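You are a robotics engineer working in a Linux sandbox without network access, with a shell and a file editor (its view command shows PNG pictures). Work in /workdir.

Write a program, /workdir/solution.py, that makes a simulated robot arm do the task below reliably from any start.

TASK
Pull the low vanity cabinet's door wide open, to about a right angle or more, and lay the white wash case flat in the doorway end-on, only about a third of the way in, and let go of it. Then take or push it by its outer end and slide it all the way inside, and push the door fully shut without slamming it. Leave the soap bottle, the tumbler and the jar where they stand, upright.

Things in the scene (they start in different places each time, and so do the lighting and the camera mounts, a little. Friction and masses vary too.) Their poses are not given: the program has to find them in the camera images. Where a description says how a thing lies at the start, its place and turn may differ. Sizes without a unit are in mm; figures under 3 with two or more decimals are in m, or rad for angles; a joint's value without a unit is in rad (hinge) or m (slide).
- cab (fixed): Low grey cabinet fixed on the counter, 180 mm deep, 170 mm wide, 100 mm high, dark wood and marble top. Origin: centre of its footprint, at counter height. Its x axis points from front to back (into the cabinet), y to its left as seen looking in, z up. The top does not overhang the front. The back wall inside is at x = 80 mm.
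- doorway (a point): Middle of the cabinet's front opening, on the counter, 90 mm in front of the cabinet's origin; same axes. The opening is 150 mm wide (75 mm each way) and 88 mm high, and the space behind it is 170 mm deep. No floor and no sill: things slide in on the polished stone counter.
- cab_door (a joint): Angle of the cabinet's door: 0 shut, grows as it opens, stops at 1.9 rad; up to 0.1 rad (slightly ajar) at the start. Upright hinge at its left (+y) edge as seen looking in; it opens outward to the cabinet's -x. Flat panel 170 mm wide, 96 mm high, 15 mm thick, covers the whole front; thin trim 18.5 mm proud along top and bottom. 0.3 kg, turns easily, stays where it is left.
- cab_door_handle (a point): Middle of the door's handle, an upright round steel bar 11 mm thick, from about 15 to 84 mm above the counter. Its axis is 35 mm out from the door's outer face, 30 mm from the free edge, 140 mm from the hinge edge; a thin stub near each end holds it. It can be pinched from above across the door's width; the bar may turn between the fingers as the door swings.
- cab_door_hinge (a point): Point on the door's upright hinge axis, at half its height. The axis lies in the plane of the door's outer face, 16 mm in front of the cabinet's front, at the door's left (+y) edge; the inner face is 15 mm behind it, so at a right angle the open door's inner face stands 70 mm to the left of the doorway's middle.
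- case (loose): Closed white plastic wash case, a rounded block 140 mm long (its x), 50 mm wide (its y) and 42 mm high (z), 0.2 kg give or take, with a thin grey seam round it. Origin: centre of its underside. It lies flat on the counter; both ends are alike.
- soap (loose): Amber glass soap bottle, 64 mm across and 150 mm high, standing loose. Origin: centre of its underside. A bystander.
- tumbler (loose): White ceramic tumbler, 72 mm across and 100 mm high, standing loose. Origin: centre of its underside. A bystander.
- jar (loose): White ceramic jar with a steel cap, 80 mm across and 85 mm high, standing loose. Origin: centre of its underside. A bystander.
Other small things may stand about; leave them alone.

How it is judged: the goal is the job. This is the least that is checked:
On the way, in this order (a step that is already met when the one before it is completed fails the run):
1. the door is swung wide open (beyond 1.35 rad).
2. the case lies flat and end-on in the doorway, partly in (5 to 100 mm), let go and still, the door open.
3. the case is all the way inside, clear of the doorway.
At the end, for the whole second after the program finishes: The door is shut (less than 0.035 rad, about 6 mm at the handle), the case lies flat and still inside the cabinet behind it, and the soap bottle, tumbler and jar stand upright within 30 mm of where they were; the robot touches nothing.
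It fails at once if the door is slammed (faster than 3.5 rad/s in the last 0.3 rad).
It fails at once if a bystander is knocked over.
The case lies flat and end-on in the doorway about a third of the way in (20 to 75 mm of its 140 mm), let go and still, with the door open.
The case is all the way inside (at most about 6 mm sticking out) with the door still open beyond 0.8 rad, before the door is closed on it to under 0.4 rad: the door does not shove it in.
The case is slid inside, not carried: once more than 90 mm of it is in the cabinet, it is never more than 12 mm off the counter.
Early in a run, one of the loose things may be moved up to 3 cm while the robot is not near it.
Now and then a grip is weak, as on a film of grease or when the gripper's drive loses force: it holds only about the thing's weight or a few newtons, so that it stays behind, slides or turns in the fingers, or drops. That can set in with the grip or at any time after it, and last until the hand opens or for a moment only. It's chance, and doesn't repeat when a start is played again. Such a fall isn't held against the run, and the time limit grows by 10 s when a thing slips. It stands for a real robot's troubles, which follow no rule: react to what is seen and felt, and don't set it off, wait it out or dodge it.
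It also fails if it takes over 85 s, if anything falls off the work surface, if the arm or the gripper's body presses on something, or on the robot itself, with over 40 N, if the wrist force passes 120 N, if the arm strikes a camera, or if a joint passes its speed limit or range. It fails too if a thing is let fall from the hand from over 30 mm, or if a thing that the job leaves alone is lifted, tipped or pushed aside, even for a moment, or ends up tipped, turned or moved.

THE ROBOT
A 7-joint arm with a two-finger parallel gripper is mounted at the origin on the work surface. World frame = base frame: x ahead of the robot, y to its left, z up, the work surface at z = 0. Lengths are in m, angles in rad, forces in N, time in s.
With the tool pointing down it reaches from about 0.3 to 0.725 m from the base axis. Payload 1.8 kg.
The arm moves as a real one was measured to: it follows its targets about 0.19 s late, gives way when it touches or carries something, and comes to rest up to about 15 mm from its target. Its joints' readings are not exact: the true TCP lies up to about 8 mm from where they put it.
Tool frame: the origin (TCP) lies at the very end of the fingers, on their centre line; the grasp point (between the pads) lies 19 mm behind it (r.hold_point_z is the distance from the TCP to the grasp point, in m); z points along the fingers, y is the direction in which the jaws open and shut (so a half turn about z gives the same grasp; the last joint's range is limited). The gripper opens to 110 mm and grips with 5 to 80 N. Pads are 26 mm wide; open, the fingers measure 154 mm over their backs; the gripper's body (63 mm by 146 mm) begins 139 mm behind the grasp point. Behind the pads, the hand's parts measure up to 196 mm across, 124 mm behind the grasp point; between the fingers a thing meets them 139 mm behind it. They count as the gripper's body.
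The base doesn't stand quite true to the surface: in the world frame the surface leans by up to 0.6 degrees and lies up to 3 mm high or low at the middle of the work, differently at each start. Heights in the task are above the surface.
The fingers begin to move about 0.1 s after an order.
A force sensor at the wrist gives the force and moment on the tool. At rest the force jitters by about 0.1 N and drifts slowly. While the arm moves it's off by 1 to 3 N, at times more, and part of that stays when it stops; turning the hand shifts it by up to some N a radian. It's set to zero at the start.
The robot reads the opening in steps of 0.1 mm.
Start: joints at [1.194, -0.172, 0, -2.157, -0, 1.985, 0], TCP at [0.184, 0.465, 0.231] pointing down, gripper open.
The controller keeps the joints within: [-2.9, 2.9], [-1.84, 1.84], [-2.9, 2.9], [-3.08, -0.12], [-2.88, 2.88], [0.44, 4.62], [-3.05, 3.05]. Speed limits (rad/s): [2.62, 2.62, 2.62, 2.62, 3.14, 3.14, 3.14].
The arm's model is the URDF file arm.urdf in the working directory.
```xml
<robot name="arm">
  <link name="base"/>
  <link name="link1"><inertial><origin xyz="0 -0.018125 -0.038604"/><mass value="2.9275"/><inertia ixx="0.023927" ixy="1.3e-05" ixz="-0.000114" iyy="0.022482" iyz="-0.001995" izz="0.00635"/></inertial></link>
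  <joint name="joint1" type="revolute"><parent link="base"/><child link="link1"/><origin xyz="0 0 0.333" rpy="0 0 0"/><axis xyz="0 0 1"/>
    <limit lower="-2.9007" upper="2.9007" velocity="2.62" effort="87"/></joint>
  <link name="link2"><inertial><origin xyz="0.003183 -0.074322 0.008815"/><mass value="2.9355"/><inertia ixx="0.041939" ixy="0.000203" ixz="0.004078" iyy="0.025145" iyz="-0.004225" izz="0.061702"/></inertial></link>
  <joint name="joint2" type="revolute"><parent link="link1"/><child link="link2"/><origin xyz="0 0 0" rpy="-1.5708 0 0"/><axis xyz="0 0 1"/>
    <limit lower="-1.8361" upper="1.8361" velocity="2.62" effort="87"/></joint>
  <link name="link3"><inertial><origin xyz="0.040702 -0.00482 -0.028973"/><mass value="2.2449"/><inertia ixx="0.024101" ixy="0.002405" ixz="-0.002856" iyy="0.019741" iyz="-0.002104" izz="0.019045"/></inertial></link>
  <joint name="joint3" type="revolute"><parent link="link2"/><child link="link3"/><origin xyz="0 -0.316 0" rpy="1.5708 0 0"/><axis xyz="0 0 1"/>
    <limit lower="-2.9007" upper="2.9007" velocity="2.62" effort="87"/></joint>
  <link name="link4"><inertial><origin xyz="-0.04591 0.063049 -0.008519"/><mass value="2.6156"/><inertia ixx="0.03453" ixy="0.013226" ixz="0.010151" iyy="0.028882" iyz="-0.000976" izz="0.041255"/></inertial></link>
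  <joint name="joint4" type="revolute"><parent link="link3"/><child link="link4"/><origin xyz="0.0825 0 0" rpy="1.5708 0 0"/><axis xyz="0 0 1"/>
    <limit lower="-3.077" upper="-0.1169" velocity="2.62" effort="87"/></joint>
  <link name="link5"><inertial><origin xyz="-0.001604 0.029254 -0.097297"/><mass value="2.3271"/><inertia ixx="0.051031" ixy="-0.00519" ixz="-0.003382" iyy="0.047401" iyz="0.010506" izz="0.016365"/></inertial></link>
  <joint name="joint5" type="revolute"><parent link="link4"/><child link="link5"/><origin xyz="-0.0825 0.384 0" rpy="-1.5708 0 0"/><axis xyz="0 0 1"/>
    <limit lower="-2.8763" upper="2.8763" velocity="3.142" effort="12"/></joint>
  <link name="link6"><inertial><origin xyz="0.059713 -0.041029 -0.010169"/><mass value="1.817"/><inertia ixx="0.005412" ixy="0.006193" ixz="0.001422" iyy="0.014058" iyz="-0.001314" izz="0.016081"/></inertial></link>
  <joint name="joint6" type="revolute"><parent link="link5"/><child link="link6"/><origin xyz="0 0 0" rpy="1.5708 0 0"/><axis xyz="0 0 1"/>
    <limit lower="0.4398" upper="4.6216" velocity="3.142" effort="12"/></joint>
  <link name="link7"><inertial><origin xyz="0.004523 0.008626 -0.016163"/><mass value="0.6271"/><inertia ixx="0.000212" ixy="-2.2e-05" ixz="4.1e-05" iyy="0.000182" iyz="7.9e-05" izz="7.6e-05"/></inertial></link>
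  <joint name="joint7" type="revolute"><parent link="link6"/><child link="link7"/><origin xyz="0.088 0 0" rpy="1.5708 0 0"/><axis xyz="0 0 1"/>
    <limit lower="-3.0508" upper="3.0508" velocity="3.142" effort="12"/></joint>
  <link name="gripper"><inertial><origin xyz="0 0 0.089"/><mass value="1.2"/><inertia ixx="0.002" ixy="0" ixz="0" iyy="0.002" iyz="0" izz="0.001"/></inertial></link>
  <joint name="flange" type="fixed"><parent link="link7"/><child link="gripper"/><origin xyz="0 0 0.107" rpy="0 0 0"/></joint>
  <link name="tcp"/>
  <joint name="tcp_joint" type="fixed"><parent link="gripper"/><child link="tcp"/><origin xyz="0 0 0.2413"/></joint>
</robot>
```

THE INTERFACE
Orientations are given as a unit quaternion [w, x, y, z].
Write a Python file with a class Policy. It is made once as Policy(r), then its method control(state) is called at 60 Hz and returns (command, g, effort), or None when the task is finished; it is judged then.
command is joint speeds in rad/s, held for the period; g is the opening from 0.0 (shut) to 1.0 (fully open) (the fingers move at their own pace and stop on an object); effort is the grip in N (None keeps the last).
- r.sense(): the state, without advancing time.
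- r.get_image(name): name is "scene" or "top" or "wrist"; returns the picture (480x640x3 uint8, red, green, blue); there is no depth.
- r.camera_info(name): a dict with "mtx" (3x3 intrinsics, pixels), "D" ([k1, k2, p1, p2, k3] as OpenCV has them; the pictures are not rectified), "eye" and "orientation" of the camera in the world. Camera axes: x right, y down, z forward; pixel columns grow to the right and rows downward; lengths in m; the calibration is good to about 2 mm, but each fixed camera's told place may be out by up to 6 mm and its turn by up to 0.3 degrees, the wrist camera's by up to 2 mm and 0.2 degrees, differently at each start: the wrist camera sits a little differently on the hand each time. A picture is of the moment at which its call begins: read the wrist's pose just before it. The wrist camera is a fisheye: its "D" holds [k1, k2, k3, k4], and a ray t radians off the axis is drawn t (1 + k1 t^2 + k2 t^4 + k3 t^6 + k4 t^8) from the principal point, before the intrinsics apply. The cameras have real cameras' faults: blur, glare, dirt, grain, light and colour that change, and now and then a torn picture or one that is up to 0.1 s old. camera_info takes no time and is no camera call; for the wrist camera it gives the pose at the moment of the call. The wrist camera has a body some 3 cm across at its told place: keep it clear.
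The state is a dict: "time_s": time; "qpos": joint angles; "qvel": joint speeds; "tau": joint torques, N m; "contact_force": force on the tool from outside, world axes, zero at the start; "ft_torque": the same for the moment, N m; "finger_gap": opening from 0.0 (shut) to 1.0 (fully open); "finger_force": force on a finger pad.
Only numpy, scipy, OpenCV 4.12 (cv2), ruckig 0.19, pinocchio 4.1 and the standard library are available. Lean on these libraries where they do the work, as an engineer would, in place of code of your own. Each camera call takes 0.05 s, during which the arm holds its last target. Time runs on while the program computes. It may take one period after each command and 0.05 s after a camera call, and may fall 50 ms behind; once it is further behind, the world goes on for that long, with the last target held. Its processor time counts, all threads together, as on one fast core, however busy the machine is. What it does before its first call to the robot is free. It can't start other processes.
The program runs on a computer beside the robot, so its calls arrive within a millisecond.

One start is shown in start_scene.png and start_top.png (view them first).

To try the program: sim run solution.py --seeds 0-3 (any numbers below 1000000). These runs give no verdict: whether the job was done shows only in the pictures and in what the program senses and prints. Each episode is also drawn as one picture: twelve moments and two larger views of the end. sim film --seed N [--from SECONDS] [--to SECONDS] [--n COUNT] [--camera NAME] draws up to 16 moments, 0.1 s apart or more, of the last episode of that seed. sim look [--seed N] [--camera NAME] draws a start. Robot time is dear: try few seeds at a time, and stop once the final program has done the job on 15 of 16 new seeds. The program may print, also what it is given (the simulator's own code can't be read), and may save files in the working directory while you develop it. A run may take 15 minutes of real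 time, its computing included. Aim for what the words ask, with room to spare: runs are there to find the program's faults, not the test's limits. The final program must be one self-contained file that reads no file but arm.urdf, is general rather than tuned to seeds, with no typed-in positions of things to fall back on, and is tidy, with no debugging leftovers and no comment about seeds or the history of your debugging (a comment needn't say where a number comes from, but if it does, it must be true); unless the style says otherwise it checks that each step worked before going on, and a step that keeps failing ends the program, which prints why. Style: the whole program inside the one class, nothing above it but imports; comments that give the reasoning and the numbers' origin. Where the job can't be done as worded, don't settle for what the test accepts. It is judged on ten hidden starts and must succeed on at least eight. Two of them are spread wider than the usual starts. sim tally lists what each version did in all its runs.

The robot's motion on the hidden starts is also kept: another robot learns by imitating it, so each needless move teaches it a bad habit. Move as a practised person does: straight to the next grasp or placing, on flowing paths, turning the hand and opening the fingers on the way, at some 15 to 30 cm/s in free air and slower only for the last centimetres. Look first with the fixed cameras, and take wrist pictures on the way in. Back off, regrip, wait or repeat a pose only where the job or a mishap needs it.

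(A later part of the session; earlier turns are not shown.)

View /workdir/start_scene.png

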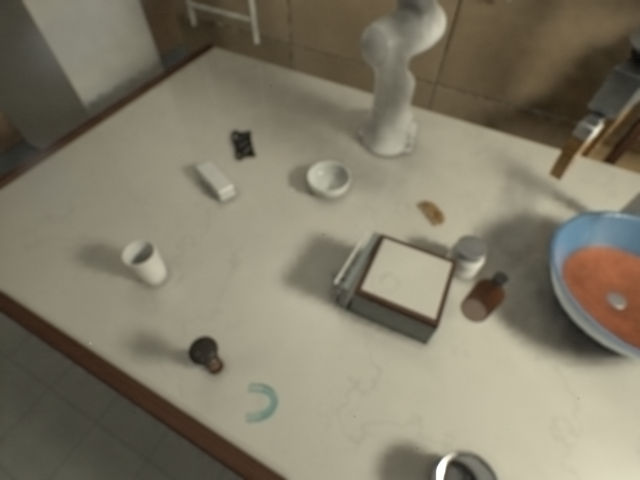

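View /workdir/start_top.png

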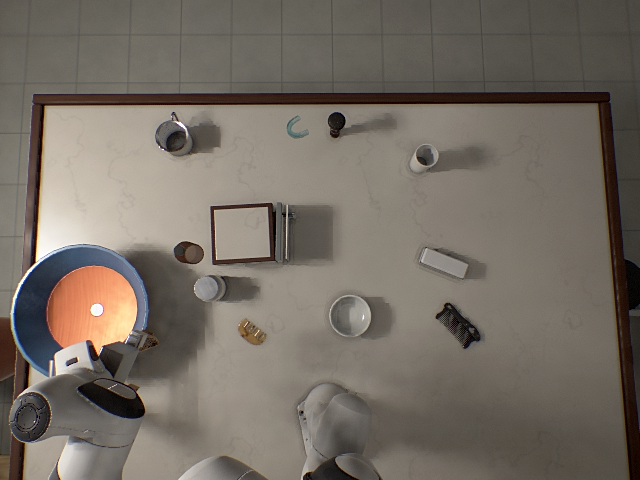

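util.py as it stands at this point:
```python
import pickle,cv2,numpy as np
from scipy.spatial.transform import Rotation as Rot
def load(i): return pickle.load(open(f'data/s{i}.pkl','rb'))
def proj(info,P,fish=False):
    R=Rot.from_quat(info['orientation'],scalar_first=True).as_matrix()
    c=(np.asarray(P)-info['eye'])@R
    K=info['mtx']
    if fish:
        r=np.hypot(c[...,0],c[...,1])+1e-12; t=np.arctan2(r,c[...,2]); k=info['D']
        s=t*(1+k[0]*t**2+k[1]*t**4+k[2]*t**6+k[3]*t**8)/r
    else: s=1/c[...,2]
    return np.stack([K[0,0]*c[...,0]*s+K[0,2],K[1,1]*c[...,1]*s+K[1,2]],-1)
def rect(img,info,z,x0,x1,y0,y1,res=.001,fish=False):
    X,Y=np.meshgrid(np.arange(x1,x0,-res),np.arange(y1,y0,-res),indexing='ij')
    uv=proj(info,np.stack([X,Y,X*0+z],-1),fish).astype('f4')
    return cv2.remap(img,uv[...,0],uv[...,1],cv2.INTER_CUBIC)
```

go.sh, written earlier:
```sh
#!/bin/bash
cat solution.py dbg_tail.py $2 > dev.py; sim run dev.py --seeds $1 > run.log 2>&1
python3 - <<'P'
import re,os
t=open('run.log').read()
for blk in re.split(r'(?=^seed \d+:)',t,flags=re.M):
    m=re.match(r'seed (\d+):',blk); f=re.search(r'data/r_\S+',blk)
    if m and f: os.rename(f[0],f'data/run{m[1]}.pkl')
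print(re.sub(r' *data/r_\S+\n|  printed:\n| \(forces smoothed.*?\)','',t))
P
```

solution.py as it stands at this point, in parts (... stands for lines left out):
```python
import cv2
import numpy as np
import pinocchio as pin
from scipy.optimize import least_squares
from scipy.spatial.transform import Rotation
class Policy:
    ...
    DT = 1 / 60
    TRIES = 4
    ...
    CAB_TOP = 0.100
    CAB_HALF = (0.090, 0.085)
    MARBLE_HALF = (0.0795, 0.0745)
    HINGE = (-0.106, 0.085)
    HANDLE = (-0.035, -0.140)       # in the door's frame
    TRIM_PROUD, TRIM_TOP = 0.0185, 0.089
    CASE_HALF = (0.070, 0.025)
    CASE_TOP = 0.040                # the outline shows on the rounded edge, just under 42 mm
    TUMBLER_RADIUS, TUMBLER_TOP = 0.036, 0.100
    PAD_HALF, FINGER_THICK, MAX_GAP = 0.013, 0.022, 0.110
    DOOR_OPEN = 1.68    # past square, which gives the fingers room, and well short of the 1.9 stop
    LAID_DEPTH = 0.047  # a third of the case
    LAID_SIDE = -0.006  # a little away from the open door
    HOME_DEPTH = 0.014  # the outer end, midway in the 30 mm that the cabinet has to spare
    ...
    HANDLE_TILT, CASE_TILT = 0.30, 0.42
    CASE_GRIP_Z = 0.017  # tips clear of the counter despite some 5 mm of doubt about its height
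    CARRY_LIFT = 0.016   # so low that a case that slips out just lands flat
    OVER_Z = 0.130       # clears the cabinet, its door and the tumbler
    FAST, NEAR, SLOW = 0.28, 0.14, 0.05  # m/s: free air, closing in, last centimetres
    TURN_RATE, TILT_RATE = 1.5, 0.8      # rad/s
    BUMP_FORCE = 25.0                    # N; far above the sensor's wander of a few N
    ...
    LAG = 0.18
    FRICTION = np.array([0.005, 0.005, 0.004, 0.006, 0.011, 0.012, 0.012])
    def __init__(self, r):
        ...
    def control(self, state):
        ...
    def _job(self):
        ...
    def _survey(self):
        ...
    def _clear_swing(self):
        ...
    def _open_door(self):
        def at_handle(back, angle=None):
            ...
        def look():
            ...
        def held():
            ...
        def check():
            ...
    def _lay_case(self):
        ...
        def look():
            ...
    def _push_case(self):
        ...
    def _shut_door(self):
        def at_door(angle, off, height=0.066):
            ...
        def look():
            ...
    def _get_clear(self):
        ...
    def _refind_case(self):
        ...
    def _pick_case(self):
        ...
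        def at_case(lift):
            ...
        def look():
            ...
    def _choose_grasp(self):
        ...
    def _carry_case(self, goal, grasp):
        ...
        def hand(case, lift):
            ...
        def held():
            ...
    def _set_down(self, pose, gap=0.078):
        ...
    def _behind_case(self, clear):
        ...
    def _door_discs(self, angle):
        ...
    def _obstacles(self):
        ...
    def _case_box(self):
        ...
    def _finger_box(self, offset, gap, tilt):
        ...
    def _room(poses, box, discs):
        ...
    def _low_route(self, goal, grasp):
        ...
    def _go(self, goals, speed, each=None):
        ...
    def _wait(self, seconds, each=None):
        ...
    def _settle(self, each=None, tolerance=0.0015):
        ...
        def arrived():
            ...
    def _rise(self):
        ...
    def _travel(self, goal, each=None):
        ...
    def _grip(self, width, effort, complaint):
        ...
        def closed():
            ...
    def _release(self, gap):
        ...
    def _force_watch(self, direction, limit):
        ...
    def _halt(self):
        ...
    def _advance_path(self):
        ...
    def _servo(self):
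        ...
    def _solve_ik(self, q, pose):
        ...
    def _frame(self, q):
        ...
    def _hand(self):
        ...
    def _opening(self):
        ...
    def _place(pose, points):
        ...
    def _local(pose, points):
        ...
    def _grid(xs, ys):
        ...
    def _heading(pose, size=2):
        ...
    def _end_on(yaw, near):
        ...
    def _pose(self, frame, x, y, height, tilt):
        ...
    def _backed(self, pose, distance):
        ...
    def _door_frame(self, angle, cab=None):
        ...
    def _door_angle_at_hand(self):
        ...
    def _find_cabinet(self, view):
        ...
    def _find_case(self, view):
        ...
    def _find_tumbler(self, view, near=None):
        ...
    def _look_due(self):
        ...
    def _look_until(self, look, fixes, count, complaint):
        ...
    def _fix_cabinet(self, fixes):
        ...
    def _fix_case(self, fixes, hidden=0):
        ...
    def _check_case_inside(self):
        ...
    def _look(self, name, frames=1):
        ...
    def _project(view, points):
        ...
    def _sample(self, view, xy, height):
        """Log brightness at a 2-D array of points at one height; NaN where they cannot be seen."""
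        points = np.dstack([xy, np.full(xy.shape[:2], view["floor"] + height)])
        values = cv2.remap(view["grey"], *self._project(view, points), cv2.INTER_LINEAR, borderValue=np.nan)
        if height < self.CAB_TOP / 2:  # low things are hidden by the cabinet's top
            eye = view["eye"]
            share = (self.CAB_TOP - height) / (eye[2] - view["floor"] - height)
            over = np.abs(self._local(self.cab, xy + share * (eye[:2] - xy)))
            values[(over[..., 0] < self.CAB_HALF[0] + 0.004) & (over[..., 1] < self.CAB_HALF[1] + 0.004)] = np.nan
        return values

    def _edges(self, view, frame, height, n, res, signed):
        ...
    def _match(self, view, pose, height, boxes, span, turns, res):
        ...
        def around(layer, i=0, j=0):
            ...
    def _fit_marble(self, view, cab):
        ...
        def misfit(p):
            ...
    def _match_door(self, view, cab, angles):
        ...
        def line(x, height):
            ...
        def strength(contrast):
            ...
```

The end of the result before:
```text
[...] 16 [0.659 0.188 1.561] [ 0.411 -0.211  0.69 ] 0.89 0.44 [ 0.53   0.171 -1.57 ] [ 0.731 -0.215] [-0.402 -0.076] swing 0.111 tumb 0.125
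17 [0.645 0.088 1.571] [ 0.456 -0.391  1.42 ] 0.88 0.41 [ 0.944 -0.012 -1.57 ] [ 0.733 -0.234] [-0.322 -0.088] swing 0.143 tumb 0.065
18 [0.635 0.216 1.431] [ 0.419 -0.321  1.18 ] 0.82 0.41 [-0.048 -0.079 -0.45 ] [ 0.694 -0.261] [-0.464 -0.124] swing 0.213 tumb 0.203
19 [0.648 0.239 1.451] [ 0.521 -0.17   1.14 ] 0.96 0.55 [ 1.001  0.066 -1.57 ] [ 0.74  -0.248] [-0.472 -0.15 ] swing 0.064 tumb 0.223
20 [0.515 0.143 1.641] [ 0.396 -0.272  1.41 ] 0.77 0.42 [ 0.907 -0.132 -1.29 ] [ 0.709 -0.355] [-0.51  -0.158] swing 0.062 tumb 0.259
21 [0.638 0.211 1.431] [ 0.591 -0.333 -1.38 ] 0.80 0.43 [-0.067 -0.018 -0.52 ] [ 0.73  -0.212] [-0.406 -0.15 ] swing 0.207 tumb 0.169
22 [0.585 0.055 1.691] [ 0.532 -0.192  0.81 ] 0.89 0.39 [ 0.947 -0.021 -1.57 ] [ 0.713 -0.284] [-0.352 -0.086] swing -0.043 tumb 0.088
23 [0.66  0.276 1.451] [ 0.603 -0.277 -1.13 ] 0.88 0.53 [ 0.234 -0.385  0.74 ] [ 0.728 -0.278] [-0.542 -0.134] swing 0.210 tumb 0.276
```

```bash
cd /workdir; python3 - <<'E'
s=open('solution.py').read()
s=s.replace('''        if height < self.CAB_TOP / 2:''','''        values[np.hypot(xy[..., 0], xy[..., 1]) > 0.88] = np.nan  # well out of the arm's reach
        if height < self.CAB_TOP / 2:''')
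open('solution.py','w').write(s)
E
cat > show.py <<'E'
import sys; from util import *
np.set_printoptions(precision=1,suppress=True,linewidth=200)
L,V,EV=pickle.load(open(f'data/run{sys.argv[1]}.pkl','rb'))
print('\n'.join(EV))
if len(sys.argv)>2:
    for l in L[::int(sys.argv[2])]: print('%.2f'%l[0],l[1:4]*1000,'err',(l[6:9]-l[1:4])*1000,(l[9:11]-l[4:6])*57.3,'F',l[11:14],'gap %.1f ff %.1f'%(l[14]*1000,l[15]))
im=[]
for v in V:
    if v['name']=='wrist':
        i=cv2.resize(v['img'][...,::-1],(320,240),interpolation=cv2.INTER_AREA); cv2.putText(i,'%.2f'%v['st']['time_s'],(4,232),0,.6,(0,255,255),2); im.append(i)
while len(im)%6: im.append(im[0]*0)
cv2.imwrite('m.png',np.vstack([np.hstack(im[i:i+6]) for i in range(0,len(im),6)]))
E
./go.sh 1-1; python3 show.py 1 12
```

View /workdir/m.png

```text
seed 1: ran (17.67 s, 0.27 s of it while the program computed)
  peaks: {'wrist_N': 14.71, 'joint_speed': 0.56}
    5.0 s, opening the door: the fingers missed the handle (opening 0 mm)
    8.0 s, opening the door: the fingers missed the handle (opening 0 mm)
    11.4 s, opening the door: the fingers missed the handle (opening 0 mm)
    15.1 s, opening the door: the fingers missed the handle (opening 0 mm)
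    Stopped: opening the door failed 4 times.
seed 1 drawn, picture: /workdir/pics/film_26_1.png
1 run

0.02 tumbler [ 0.7435 -0.2698] cab [0.6022 0.1293 1.8308] 0.03 case [ 0.5011 -0.3243  1.09  ]
0.02 >> _open_door
2.97 cab [ 0.6059  0.1114  1.8496 -0.0085  0.045 ] z 0.2048 sc 1.2397
3.10 cab [ 0.6057  0.1105  1.8463 -0.0078  0.02  ] z 0.1904 sc 2.0378
3.23 cab [ 0.6079  0.1028  1.8388 -0.0069  0.065 ] z 0.1861 sc 1.0129
3.43 cab [ 0.6031  0.1068  1.8506 -0.0073  0.03  ] z 0.1971 sc 2.0241
3.57 cab [ 0.6112  0.0844  1.829  -0.0079 -0.02  ] z 0.1234 sc 0.8597
3.73 cab [ 0.6127  0.0844  1.8317 -0.0035 -0.02  ] z 0.0971 sc 1.1104
3.87 cab [ 0.6057  0.1011  1.8469 -0.0066  0.17  ] z 0.1178 sc 0.8848
4.42 >> _grip
5.03 >> _get_clear
5.60 >> _open_door
5.88 cab [ 0.617   0.0624  1.8289 -0.0052  0.025 ] z 0.1318 sc 0.6238
6.02 cab [ 0.6172  0.0618  1.8319 -0.0046  0.    ] z 0.1782 sc 0.6505
6.15 cab [ 0.6175  0.0624  1.8337 -0.0089  0.015 ] z 0.2136 sc 0.6998
6.28 cab [ 0.6198  0.0616  1.8256 -0.0081  0.015 ] z 0.1962 sc 0.6842
6.42 cab [ 0.616   0.0613  1.8301 -0.0061 -0.005 ] z 0.151 sc 0.6346
6.55 cab [ 0.6179  0.0616  1.8227 -0.0073 -0.02  ] z 0.1169 sc 0.9021
6.68 cab [ 0.6158  0.0631  1.8264 -0.0067  0.    ] z 0.1166 sc 0.9972
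6.82 cab [ 0.6163  0.0633  1.8238 -0.0078 -0.01  ] z 0.0988 sc 1.0448
7.37 >> _grip
8.00 >> _get_clear
8.98 >> _open_door
9.27 cab [ 0.6166  0.0618  1.8277 -0.0048 -0.015 ] z 0.1351 sc 0.9504
9.40 cab [ 0.6168  0.0617  1.8241 -0.0053 -0.015 ] z 0.1818 sc 0.9739
9.53 cab [ 0.6171  0.0629  1.8259 -0.0093 -0.01  ] z 0.2118 sc 0.931
9.82 cab [ 0.6157  0.0598  1.8243 -0.0068 -0.015 ] z 0.2002 sc 0.6033
9.95 cab [ 0.615   0.0625  1.8196 -0.0107 -0.015 ] z 0.1273 sc 0.9233
10.13 cab None z 0.0958 sc 0.9233
10.27 cab [ 0.6159  0.0622  1.8285 -0.0071  0.015 ] z 0.1134 sc 0.6794
10.75 >> _grip
11.38 >> _get_clear
12.68 >> _open_door
12.97 cab [ 0.6167  0.0616  1.8272 -0.0043 -0.02  ] z 0.1354 sc 0.9857
13.10 cab [ 0.6168  0.0617  1.827  -0.0053 -0.015 ] z 0.1826 sc 0.9602
13.23 cab [ 0.6171  0.063   1.8259 -0.0095 -0.015 ] z 0.212 sc 0.9277
13.52 cab [ 0.6158  0.0597  1.8245 -0.0067 -0.02  ] z 0.2037 sc 0.6469
13.65 cab [ 0.6153  0.0625  1.8187 -0.0104 -0.015 ] z 0.1307 sc 0.9786
13.85 cab None z 0.097 sc 0.9786
13.98 cab [ 0.6158  0.0623  1.8336 -0.0071 -0.02  ] z 0.1123 sc 0.7016
14.47 >> _grip
15.07 >> _get_clear
0.00 [184.3 465.5 231.9] err [0. 0. 0.] [-0.  0.] F [0. 0. 0.] gap 109.9 ff 0.0
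0.62 [198.7 457.2 230.8] err [  6.5 -12.1   0.1] [0.  0.4] F [-5.2  5.3  0.2] gap 90.2 ff 0.0
0.82 [257.7 400.8 227. ] err [-13.4   6.    1.8] [0.9 0.4] F [ 4.  -3.2 -1.6] gap 46.2 ff 0.0
1.02 [279.7 374.5 229.8] err [ 4.6 -6.8 -3.1] [ 0.1 -0. ] F [-3.3  2.2  1.4] gap 45.0 ff 0.0
1.22 [332.5 324.4 223.1] err [-8.1  4.2  1.5] [0.7 0.1] F [ 3.  -1.7 -1. ] gap 45.0 ff 0.0
1.42 [361.8 293.6 224.6] err [ 2.6 -4.  -2.1] [ 0.2 -0.2] F [-0.8  2.   0.3] gap 45.0 ff 0.0
1.62 [404.6 244.4 220.4] err [-0.2  6.1  0. ] [ 0.5 -0.2] F [ 0.3 -0.3 -1.9] gap 45.0 ff 0.0
1.82 [440.1 213.1 220.7] err [ 4.4 -1.8 -2.4] [ 0.1 -0.4] F [0.3 2.5 1.1] gap 45.0 ff 0.0
2.02 [481.  170.  214.7] err [3.6 2.3 1.4] [ 0.3 -0.5] F [ 0.8 -0.5 -1.4] gap 45.0 ff 0.0
2.22 [518.7 136.  216.5] err [ 5.9 -2.8 -2.4] [ 0.  -0.8] F [ 1.6  1.4 -0.6] gap 45.0 ff 0.0
2.42 [557.5  95.4 212.5] err [ 7.1 -1.4 -0.5] [ 0.2 -0.8] F [ 1.  -0.9 -0. ] gap 45.0 ff 0.0
2.62 [596.6  58.7 211.2] err [ 8.1 -3.7 -1.3] [ 0.  -0.8] F [1.4 0.9 1.3] gap 45.0 ff 0.0
2.82 [635.3  20.8 207.7] err [ 9.4 -5.   0.1] [ 0.  -0.8] F [0.3 0.4 0.5] gap 45.0 ff 0.0
3.07 [671.6 -27.  194.6] err [18.9 -1.4  8. ] [ 1.  -1.9] F [-0.4  0.  -2. ] gap 45.0 ff 0.0
3.37 [737.5 -27.6 201.5] err [-36.5  -7.3 -33.6] [-3.2  2.7] F [6.6 1.  4.5] gap 45.0 ff 0.0
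3.67 [689.5 -56.   88.9] err [11.5 22.5 37.3] [ 0.8 -0.6] F [ -1.4  -5.8 -12.2] gap 45.0 ff 0.0
3.97 [699.7 -32.3 100.5] err [ 1.5 -3.4 -8.3] [ 0.1 -0.2] F [ 0.7  3.2 -0.2] gap 45.0 ff 0.0
4.17 [695.3 -40.9  61.1] err [ 5.8  4.7 11.5] [ 0.1 -1.1] F [ 0.7 -0.2 -3.8] gap 45.0 ff 0.0
4.37 [701.3 -32.3  60.8] err [-0.6 -2.8 -2.6] [-0.6 -0.3] F [2.2 2.1 1.9] gap 45.0 ff 0.0
4.57 [698.5 -36.   46.1] err [1.4 3.5 2.9] [ 0.  -0.5] F [ 1.5 -0.1 -1.4] gap 45.0 ff 0.0
4.77 [701.1 -30.3  44.3] err [-1.4 -1.   1.1] [-0.1 -0.1] F [ 1.7  1.7 -0.4] gap 36.0 ff 0.0
4.97 [700.9 -33.2  45.6] err [-1.2  1.9 -0.3] [-0.1 -0.1] F [ 1.1  0.2 -0.5] gap 0.9 ff 0.0
5.17 [701.2 -31.2  46.1] err [ 0.2 -1.9  2.2] [-0.1  0.1] F [ 1.3  1.9 -1. ] gap 0.4 ff 0.0
5.37 [702.2 -40.1  64.5] err [ 1.3 -0.1  7.6] [-0. -0.] F [ 0.7  1.1 -3.7] gap 0.4 ff 0.0
5.57 [707.8 -53.8 118.7] err [ -1.2   2.7 -10.6] [0.  0.1] F [3.  0.9 3.1] gap 0.4 ff 0.0
5.77 [707.5 -56.5 127.6] err [ 0.7 -0.6  0.8] [ 0.  -0.1] F [ 1.5  1.  -0.8] gap 14.6 ff 0.0
6.02 [705.9 -76.4 197.9] err [  5.9   2.9 -15.4] [ 0.3 -0.1] F [2.1 2.  1.1] gap 44.9 ff 0.0
6.37 [732.3 -71.4 170.9] err [-20.8  -5.4 -14.6] [-1.2  1.6] F [2.9 4.5 2.6] gap 45.0 ff 0.0
6.67 [712.6 -86.2 116.7] err [-1.9  9.1 -2.1] [0.1 0.1] F [ 0.5 -1.6  0. ] gap 45.0 ff 0.0
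6.97 [704.4 -64.3  75.7] err [ 3.8 -5.   6.9] [ 0.1 -0.5] F [-1.   2.6 -3.2] gap 45.0 ff 0.0
7.17 [708.3 -61.6  68. ] err [-2.5 -0.2 -2.4] [-0.  -0.1] F [0.6 1.6 0.6] gap 45.0 ff 0.0
7.37 [705.3 -56.1  51.3] err [-0.7 -1.5  2.9] [ 0.1 -0.1] F [-0.3  1.1 -1.2] gap 45.0 ff 0.0
7.57 [704.9 -56.6  47.5] err [-0.8  1.4 -1.2] [ 0.2 -0. ] F [ 1.1  0.3 -0.3] gap 45.0 ff 0.0
7.77 [703.2 -54.6  43.5] err [ 0.7 -0.1  1.1] [0. 0.] F [ 1.4  1.  -0.4] gap 25.2 ff 0.0
7.97 [704.3 -56.5  46.3] err [-0.4  1.7 -1.7] [ 0. -0.] F [ 1.6  0.6 -0.3] gap 0.4 ff 0.0
8.17 [704.6 -55.   46.5] err [ 0.  -2.3  3.6] [-0.2 -0. ] F [ 1.2  1.5 -1.5] gap 0.4 ff 0.0
8.37 [705.8 -65.6  73.3] err [ 1.  -0.1  4.9] [ 0.1 -0.1] F [ 0.7  1.6 -2. ] gap 0.4 ff 0.0
8.57 [708.7 -80.  123.5] err [  0.9   4.1 -11.1] [0.1 0. ] F [0.5 0.2 2.3] gap 0.4 ff 0.0
8.77 [708.6 -76.9 122.3] err [ 1.8 -2.   0.3] [-0.  -0.3] F [ 1.4  1.4 -0.9] gap 0.4 ff 0.0
8.97 [710.  -78.1 120.6] err [ 0.4 -0.8  2. ] [-0.1 -0.1] F [ 0.9  0.7 -0.9] gap 0.4 ff 0.0
9.17 [712.1 -80.  124.9] err [-1.2 -1.   4.9] [-0.1  0.1] F [ 1.5  1.2 -1.9] gap 20.2 ff 0.0
9.47 [ 706.5 -101.1  203.5] err [  8.5   4.9 -20.6] [ 0.5 -0.1] F [-0.9  0.1  5.7] gap 45.0 ff 0.0
9.72 [764.3 -92.8 216.7] err [-50.7   3.2 -54.9] [-2.6  4.3] F [7.7 1.  5.2] gap 45.0 ff 0.0
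10.02 [702.5 -86.   95.4] err [ 8.   8.3 26.4] [ 0.5 -0.5] F [ -2.8  -1.8 -14.1] gap 45.0 ff 0.0
10.27 [711.6 -63.5 108.2] err [ -4.   -4.6 -20.1] [-0.5  0.4] F [1.3 3.2 6.3] gap 45.0 ff 0.0
10.52 [701.3 -66.   59.1] err [ 4.4  3.5 10.6] [ 0.1 -0.2] F [ 0.2 -1.1 -5.6] gap 45.0 ff 0.0
10.72 [708.6 -55.8  60.6] err [-4.3 -2.7 -3.7] [-0.6  0.2] F [1.6 2.1 1.6] gap 45.0 ff 0.0
10.92 [703.7 -58.8  46.9] err [-0.1  3.   1.1] [0.2 0.2] F [ 1.5  0.6 -1.2] gap 45.0 ff 0.0
11.12 [704.4 -56.2  45.3] err [-1.   1.3 -0.4] [0.1 0.2] F [ 1.8  1.2 -0.3] gap 36.0 ff 0.0
11.32 [704.8 -56.6  46.1] err [-1.4  1.7 -1.2] [0.1 0.2] F [ 1.3  0.9 -0.3] gap 0.9 ff 0.0
11.52 [704.8 -56.6  46.1] err [ 0.1 -0.6  2. ] [-0. -0.] F [ 1.1  0.9 -0.6] gap 0.4 ff 0.0
11.72 [706.2 -61.3  64.7] err [ 0.7 -2.8  7.1] [-0.1 -0.2] F [ 1.4  1.1 -3.1] gap 0.4 ff 0.0
11.92 [710.3 -79.6 118.9] err [ -0.5   4.9 -11. ] [0.1 0. ] F [1.2 0.1 3.2] gap 0.4 ff 0.0
12.12 [709.8 -79.3 125.2] err [ 1.2  0.1 -2.6] [ 0.1 -0.1] F [ 1.7  1.4 -0.4] gap 0.4 ff 0.0
12.32 [709.7 -77.  119.8] err [ 1.3 -2.2  3.1] [-0.  -0.3] F [ 1.4  0.7 -1.8] gap 0.4 ff 0.0
12.52 [714.  -78.7 124.9] err [-3.  -0.5 -2. ] [-0.2  0.1] F [1.  1.2 0.3] gap 0.4 ff 0.0
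12.72 [713.3 -79.2 123.8] err [-2.3 -0.  -0.8] [-0.2  0.2] F [ 1.1  1.  -0.2] gap 0.4 ff 0.0
12.92 [709.7 -80.5 127.3] err [ 2.2 -2.8 10. ] [ 0.1 -0. ] F [ 2.2  2.2 -3.4] gap 35.7 ff 0.0
13.22 [ 707.  -104.1  211.2] err [  7.9   7.8 -27.4] [ 0.5 -0. ] F [ 0.9 -0.7  6. ] gap 45.0 ff 0.0
13.47 [761.5 -87.4 216.2] err [-48.5  -0.1 -60.8] [-2.4  4.1] F [4.8 2.5 9.4] gap 45.0 ff 0.0
13.77 [703.7 -80.   87.4] err [ 6.6  4.1 28. ] [-0.  -0.7] F [ 0.5 -0.7 -9.8] gap 45.0 ff 0.0
14.07 [708.6 -66.6  97.2] err [ -1.3  -0.  -13.7] [-0.1  0.4] F [1.1 0.2 2.8] gap 45.0 ff 0.0
14.27 [701.6 -61.4  56.3] err [3.8 0.6 9.6] [ 0.  -0.4] F [ 0.1  0.6 -4. ] gap 45.0 ff 0.0
14.47 [706.2 -55.6  59. ] err [-2.  -1.3 -4.6] [-0.5  0.2] F [0.9 2.5 1. ] gap 45.0 ff 0.0
14.67 [702.3 -56.5  44.9] err [1.3 1.9 1.7] [0.2 0.1] F [ 0.5  1.  -1.7] gap 45.0 ff 0.0
14.87 [703.4 -55.7  45.5] err [ 0.1  1.6 -0.7] [0.2 0.2] F [ 1.   1.  -0.5] gap 13.5 ff 0.0
15.07 [703.7 -55.7  46.4] err [ 0. -0.  0.] [0. 0.] F [ 1.2  0.9 -0.7] gap 0.4 ff 0.0
15.27 [704.4 -55.9  47.2] err [-0.2 -1.8  5.8] [-0.  0.] F [ 0.8  1.8 -2.1] gap 0.4 ff 0.0
15.47 [706.2 -67.5  83.4] err [0.6 0.5 1.3] [ 0.  -0.2] F [ 0.5  0.9 -1.7] gap 0.4 ff 0.0
15.67 [708.2 -80.1 128.6] err [  1.2   3.8 -12.3] [ 0.1 -0.1] F [0.3 0.3 2.1] gap 0.4 ff 0.0
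15.87 [707.3 -76.9 120.6] err [ 2.7 -1.4  2.3] [ 0.1 -0.4] F [ 0.9  0.6 -1.7] gap 0.4 ff 0.0
16.07 [711.5 -76.4 123.9] err [-1.6 -1.9 -1. ] [-0.2 -0.1] F [ 1.   0.5 -0.4] gap 0.4 ff 0.0
16.27 [712.3 -77.4 124.5] err [-2.4 -0.9 -1.6] [-0.2  0.1] F [ 1.1  1.3 -0.9] gap 0.4 ff 0.0
```

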